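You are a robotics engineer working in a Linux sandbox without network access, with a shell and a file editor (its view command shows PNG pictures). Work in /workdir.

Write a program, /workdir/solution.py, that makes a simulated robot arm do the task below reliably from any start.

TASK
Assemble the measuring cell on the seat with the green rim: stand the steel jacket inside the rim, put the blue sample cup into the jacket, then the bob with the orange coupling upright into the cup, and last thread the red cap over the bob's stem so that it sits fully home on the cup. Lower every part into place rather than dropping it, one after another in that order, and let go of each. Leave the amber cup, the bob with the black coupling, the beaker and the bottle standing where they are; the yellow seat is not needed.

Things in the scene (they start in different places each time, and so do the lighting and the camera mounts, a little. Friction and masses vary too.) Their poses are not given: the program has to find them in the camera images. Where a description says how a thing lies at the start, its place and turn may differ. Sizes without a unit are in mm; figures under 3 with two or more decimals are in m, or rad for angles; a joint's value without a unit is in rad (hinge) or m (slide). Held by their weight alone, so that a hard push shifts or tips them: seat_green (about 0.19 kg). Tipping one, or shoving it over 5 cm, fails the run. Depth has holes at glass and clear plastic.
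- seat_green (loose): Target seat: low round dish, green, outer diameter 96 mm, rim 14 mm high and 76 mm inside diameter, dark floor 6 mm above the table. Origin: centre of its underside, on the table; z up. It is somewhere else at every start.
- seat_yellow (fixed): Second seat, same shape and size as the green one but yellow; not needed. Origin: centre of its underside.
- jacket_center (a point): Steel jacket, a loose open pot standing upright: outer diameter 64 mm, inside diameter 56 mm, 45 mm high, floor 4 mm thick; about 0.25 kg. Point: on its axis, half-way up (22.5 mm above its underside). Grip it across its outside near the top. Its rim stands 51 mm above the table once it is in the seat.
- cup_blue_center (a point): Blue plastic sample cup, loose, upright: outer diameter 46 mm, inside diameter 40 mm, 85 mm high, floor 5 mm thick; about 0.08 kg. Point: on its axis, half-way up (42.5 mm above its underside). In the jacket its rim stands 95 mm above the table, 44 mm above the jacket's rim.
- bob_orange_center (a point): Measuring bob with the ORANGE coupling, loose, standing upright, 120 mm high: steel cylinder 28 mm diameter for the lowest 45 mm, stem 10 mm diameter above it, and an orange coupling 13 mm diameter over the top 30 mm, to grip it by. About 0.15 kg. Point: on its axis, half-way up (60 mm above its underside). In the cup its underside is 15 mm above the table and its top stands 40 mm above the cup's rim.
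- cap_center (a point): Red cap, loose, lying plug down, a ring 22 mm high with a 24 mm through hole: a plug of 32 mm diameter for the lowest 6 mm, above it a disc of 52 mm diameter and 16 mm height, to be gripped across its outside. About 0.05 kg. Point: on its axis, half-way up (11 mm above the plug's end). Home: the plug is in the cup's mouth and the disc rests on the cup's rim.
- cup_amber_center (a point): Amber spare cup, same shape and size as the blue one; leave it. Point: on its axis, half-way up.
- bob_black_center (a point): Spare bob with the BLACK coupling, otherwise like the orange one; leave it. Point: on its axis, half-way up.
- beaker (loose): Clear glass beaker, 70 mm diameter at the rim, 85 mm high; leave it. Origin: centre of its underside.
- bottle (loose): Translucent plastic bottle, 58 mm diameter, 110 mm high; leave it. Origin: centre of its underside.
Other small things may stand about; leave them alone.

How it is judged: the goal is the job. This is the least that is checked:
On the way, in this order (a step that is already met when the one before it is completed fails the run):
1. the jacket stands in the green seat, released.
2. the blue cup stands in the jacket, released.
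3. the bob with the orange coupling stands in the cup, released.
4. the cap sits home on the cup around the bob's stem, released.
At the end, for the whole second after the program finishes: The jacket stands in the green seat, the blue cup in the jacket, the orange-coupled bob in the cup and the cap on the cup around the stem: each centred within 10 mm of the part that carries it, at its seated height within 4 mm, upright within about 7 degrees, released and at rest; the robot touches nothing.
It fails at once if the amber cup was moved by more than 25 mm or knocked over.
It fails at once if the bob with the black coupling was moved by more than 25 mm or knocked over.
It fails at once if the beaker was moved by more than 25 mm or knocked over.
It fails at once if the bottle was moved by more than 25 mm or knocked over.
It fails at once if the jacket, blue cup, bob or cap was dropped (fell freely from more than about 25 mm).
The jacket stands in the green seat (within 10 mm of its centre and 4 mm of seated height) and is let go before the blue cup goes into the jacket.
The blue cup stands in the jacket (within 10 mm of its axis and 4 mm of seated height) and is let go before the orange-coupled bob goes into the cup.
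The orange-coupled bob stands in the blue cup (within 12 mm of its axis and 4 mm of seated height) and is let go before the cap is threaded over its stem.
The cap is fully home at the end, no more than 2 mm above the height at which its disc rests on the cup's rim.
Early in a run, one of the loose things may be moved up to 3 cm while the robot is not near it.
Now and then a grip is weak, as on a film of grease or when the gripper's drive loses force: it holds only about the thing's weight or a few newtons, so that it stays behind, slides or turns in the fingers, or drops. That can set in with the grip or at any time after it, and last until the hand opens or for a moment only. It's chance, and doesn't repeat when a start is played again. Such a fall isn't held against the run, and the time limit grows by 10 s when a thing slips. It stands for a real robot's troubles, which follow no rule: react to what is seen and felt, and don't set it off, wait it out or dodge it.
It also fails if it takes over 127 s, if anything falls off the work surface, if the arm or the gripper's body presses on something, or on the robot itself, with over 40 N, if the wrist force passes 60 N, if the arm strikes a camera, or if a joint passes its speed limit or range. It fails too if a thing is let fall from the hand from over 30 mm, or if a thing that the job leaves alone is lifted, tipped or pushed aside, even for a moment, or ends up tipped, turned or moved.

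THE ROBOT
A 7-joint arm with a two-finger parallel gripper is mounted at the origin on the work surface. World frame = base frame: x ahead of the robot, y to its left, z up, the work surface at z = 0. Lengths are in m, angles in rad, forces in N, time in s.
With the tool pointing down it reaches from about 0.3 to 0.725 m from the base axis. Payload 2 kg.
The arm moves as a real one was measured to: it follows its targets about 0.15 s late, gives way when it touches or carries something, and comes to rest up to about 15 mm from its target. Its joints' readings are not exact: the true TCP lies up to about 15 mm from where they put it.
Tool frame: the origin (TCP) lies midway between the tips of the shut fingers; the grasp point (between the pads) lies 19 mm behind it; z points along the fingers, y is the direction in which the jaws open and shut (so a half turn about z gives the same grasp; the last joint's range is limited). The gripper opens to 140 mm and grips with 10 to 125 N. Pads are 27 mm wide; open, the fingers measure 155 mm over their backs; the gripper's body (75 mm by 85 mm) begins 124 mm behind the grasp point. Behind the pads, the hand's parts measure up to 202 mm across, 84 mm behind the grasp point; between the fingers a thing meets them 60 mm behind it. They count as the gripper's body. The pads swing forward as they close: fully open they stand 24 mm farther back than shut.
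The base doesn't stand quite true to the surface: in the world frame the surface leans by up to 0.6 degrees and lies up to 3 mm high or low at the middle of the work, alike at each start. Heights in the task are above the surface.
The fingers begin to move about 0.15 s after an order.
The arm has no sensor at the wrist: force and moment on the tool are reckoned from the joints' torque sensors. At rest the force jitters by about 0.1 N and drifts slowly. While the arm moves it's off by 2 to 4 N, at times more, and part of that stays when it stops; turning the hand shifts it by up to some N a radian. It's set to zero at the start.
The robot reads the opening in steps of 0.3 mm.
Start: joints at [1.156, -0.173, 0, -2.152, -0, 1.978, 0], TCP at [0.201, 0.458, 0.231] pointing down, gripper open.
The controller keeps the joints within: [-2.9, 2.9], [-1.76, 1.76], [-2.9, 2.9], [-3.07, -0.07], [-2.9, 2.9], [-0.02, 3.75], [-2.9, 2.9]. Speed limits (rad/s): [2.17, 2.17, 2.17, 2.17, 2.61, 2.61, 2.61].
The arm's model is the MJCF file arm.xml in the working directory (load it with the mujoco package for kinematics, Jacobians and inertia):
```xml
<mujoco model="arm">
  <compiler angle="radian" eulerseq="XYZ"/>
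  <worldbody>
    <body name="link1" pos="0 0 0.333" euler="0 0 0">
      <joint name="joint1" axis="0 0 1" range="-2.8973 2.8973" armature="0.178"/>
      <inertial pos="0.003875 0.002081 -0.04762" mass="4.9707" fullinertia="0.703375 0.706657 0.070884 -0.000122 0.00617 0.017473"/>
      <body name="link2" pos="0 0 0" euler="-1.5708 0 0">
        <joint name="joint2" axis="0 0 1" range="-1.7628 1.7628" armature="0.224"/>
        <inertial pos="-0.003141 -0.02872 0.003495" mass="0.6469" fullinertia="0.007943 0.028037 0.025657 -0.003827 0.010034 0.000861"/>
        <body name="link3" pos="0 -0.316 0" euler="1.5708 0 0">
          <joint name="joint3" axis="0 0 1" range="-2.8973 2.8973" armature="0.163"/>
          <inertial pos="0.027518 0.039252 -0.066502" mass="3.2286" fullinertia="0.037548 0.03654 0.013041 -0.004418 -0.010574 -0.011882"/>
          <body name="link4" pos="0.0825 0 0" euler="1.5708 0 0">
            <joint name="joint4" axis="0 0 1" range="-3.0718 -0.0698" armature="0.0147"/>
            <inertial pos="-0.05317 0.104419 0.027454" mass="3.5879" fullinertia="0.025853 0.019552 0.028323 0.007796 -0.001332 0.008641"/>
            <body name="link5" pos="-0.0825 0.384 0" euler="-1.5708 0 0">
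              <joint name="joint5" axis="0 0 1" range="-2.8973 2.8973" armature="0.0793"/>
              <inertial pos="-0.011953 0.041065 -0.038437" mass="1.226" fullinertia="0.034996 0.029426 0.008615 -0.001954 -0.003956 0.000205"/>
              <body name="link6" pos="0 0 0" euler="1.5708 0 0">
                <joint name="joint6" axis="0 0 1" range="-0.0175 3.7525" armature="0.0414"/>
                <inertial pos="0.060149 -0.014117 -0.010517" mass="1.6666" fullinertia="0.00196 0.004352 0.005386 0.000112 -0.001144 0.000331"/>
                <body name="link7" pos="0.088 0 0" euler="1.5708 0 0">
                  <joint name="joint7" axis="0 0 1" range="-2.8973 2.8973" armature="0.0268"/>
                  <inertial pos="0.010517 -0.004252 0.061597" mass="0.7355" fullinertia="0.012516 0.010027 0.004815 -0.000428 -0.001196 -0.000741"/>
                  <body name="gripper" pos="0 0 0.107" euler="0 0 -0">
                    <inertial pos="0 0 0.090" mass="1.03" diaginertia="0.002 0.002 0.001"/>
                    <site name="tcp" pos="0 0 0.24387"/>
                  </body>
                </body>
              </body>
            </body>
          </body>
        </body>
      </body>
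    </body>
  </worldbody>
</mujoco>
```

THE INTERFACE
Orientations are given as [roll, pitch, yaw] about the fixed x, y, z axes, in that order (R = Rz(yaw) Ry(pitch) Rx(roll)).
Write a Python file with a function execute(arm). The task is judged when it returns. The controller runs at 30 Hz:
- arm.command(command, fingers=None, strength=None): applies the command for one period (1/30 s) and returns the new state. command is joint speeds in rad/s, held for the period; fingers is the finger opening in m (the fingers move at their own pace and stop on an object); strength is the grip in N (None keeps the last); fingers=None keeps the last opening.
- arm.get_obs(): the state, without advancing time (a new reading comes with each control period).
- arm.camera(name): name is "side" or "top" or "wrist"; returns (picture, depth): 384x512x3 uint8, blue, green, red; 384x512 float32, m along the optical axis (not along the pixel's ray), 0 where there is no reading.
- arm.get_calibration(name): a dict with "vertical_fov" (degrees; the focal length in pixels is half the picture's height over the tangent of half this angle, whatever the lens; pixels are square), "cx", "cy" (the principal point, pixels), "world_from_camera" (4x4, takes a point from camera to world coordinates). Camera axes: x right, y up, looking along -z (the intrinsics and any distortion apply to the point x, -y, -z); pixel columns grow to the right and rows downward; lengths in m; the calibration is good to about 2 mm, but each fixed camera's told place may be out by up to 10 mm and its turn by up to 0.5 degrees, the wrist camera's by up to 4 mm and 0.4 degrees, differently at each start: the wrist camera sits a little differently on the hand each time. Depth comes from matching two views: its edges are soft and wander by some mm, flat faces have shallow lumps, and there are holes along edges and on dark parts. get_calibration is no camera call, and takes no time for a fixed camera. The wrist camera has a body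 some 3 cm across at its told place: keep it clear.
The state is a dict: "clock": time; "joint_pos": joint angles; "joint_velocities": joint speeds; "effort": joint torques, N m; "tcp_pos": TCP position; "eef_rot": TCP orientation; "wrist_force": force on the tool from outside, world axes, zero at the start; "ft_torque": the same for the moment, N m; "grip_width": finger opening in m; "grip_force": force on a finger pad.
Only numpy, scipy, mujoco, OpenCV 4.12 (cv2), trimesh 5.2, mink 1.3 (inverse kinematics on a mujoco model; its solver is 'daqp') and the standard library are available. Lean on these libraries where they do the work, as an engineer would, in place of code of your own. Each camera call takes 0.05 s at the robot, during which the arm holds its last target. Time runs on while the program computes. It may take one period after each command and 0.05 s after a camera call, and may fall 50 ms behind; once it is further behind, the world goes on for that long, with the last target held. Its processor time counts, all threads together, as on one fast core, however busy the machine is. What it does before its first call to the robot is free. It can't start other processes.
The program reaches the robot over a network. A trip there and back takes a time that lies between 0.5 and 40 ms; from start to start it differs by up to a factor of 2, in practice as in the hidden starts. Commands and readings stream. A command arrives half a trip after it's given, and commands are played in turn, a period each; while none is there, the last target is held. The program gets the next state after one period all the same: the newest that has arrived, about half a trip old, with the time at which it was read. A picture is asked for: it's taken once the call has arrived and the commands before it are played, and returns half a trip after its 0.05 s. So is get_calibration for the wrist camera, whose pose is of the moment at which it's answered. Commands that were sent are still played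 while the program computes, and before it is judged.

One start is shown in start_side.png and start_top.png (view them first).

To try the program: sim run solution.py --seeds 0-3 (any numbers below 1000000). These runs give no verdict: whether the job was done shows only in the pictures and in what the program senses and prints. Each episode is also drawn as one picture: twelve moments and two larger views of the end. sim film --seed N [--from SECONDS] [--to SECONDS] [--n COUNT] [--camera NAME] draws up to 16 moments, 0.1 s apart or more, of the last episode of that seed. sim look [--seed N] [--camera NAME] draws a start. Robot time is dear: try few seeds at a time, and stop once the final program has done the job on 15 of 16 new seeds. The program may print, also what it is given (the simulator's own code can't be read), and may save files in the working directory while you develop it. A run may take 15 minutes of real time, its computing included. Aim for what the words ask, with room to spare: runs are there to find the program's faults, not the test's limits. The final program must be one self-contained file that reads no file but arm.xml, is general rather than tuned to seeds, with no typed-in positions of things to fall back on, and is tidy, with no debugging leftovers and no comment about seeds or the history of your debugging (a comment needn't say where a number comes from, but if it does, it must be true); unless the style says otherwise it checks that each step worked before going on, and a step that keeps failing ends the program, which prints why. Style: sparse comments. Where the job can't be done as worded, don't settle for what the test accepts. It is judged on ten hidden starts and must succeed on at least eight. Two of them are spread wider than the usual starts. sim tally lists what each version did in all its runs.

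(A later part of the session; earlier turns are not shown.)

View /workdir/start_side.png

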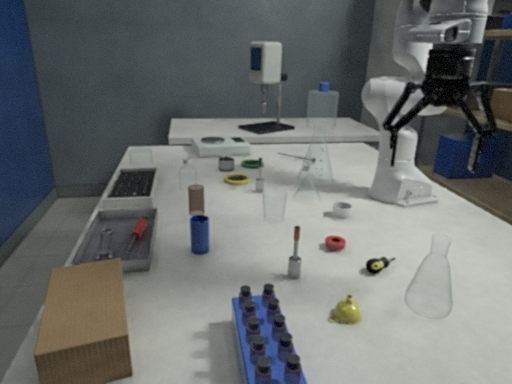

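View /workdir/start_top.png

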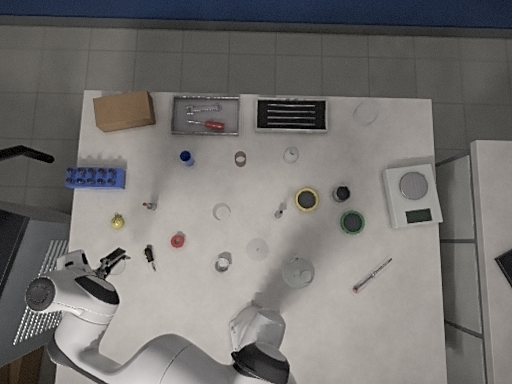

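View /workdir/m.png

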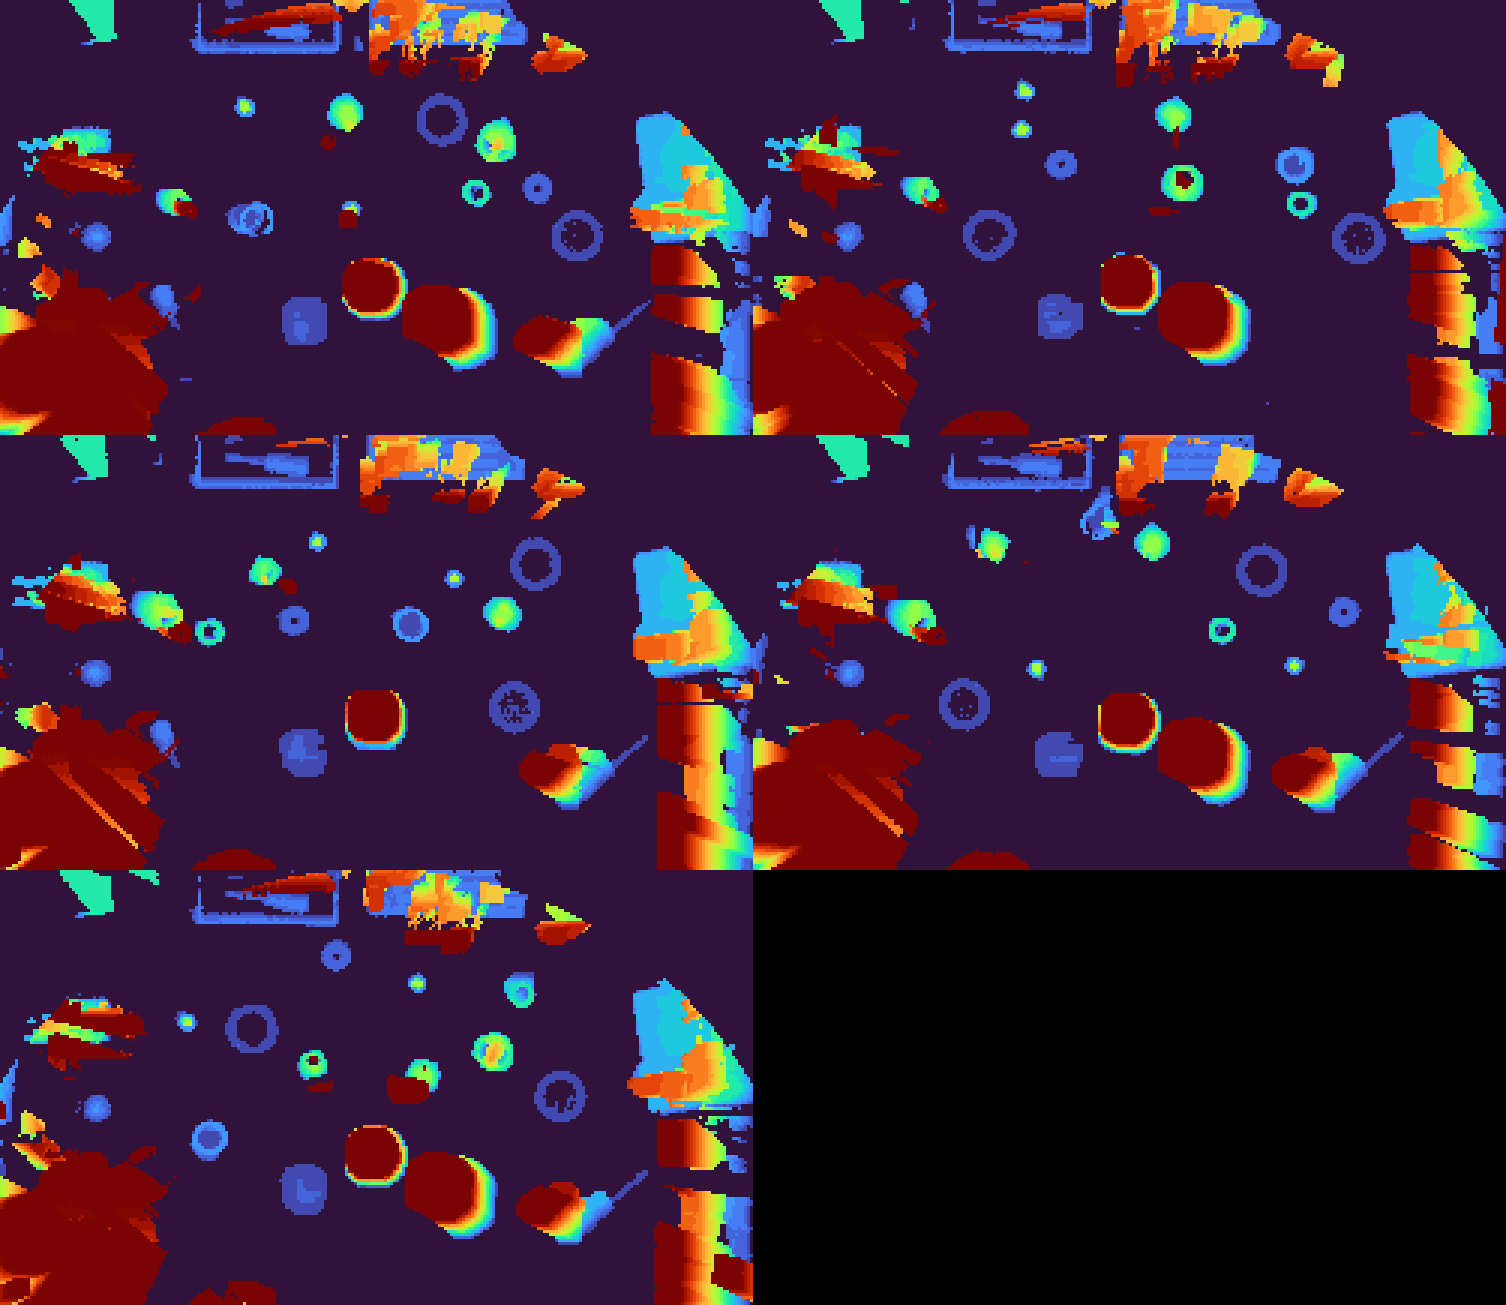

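```bash
cd /workdir; cat > t4.py <<'E'
exec(open('dev.py').read())
ims=[]
for f,i in ((SF[0],6),(SF[3],6),(SF[4],6),(SF[0],3)):
    s=pickle.load(open(f,'rb'))[1][i];v=View(*s[1],s[2]);c=np.zeros_like(v.picture)
    for p,col in ((SEAT,(0,255,0)),(CUP,(255,0,0)),(BOB,(0,160,255)),(CAP,(0,0,255))):c[colour_mask(v,p)]=col
    ims+=[v.picture,c,hm(v)]
cv2.imwrite('m.png',grid(ims,3))
E
python t4.py
```

View /workdir/m.png

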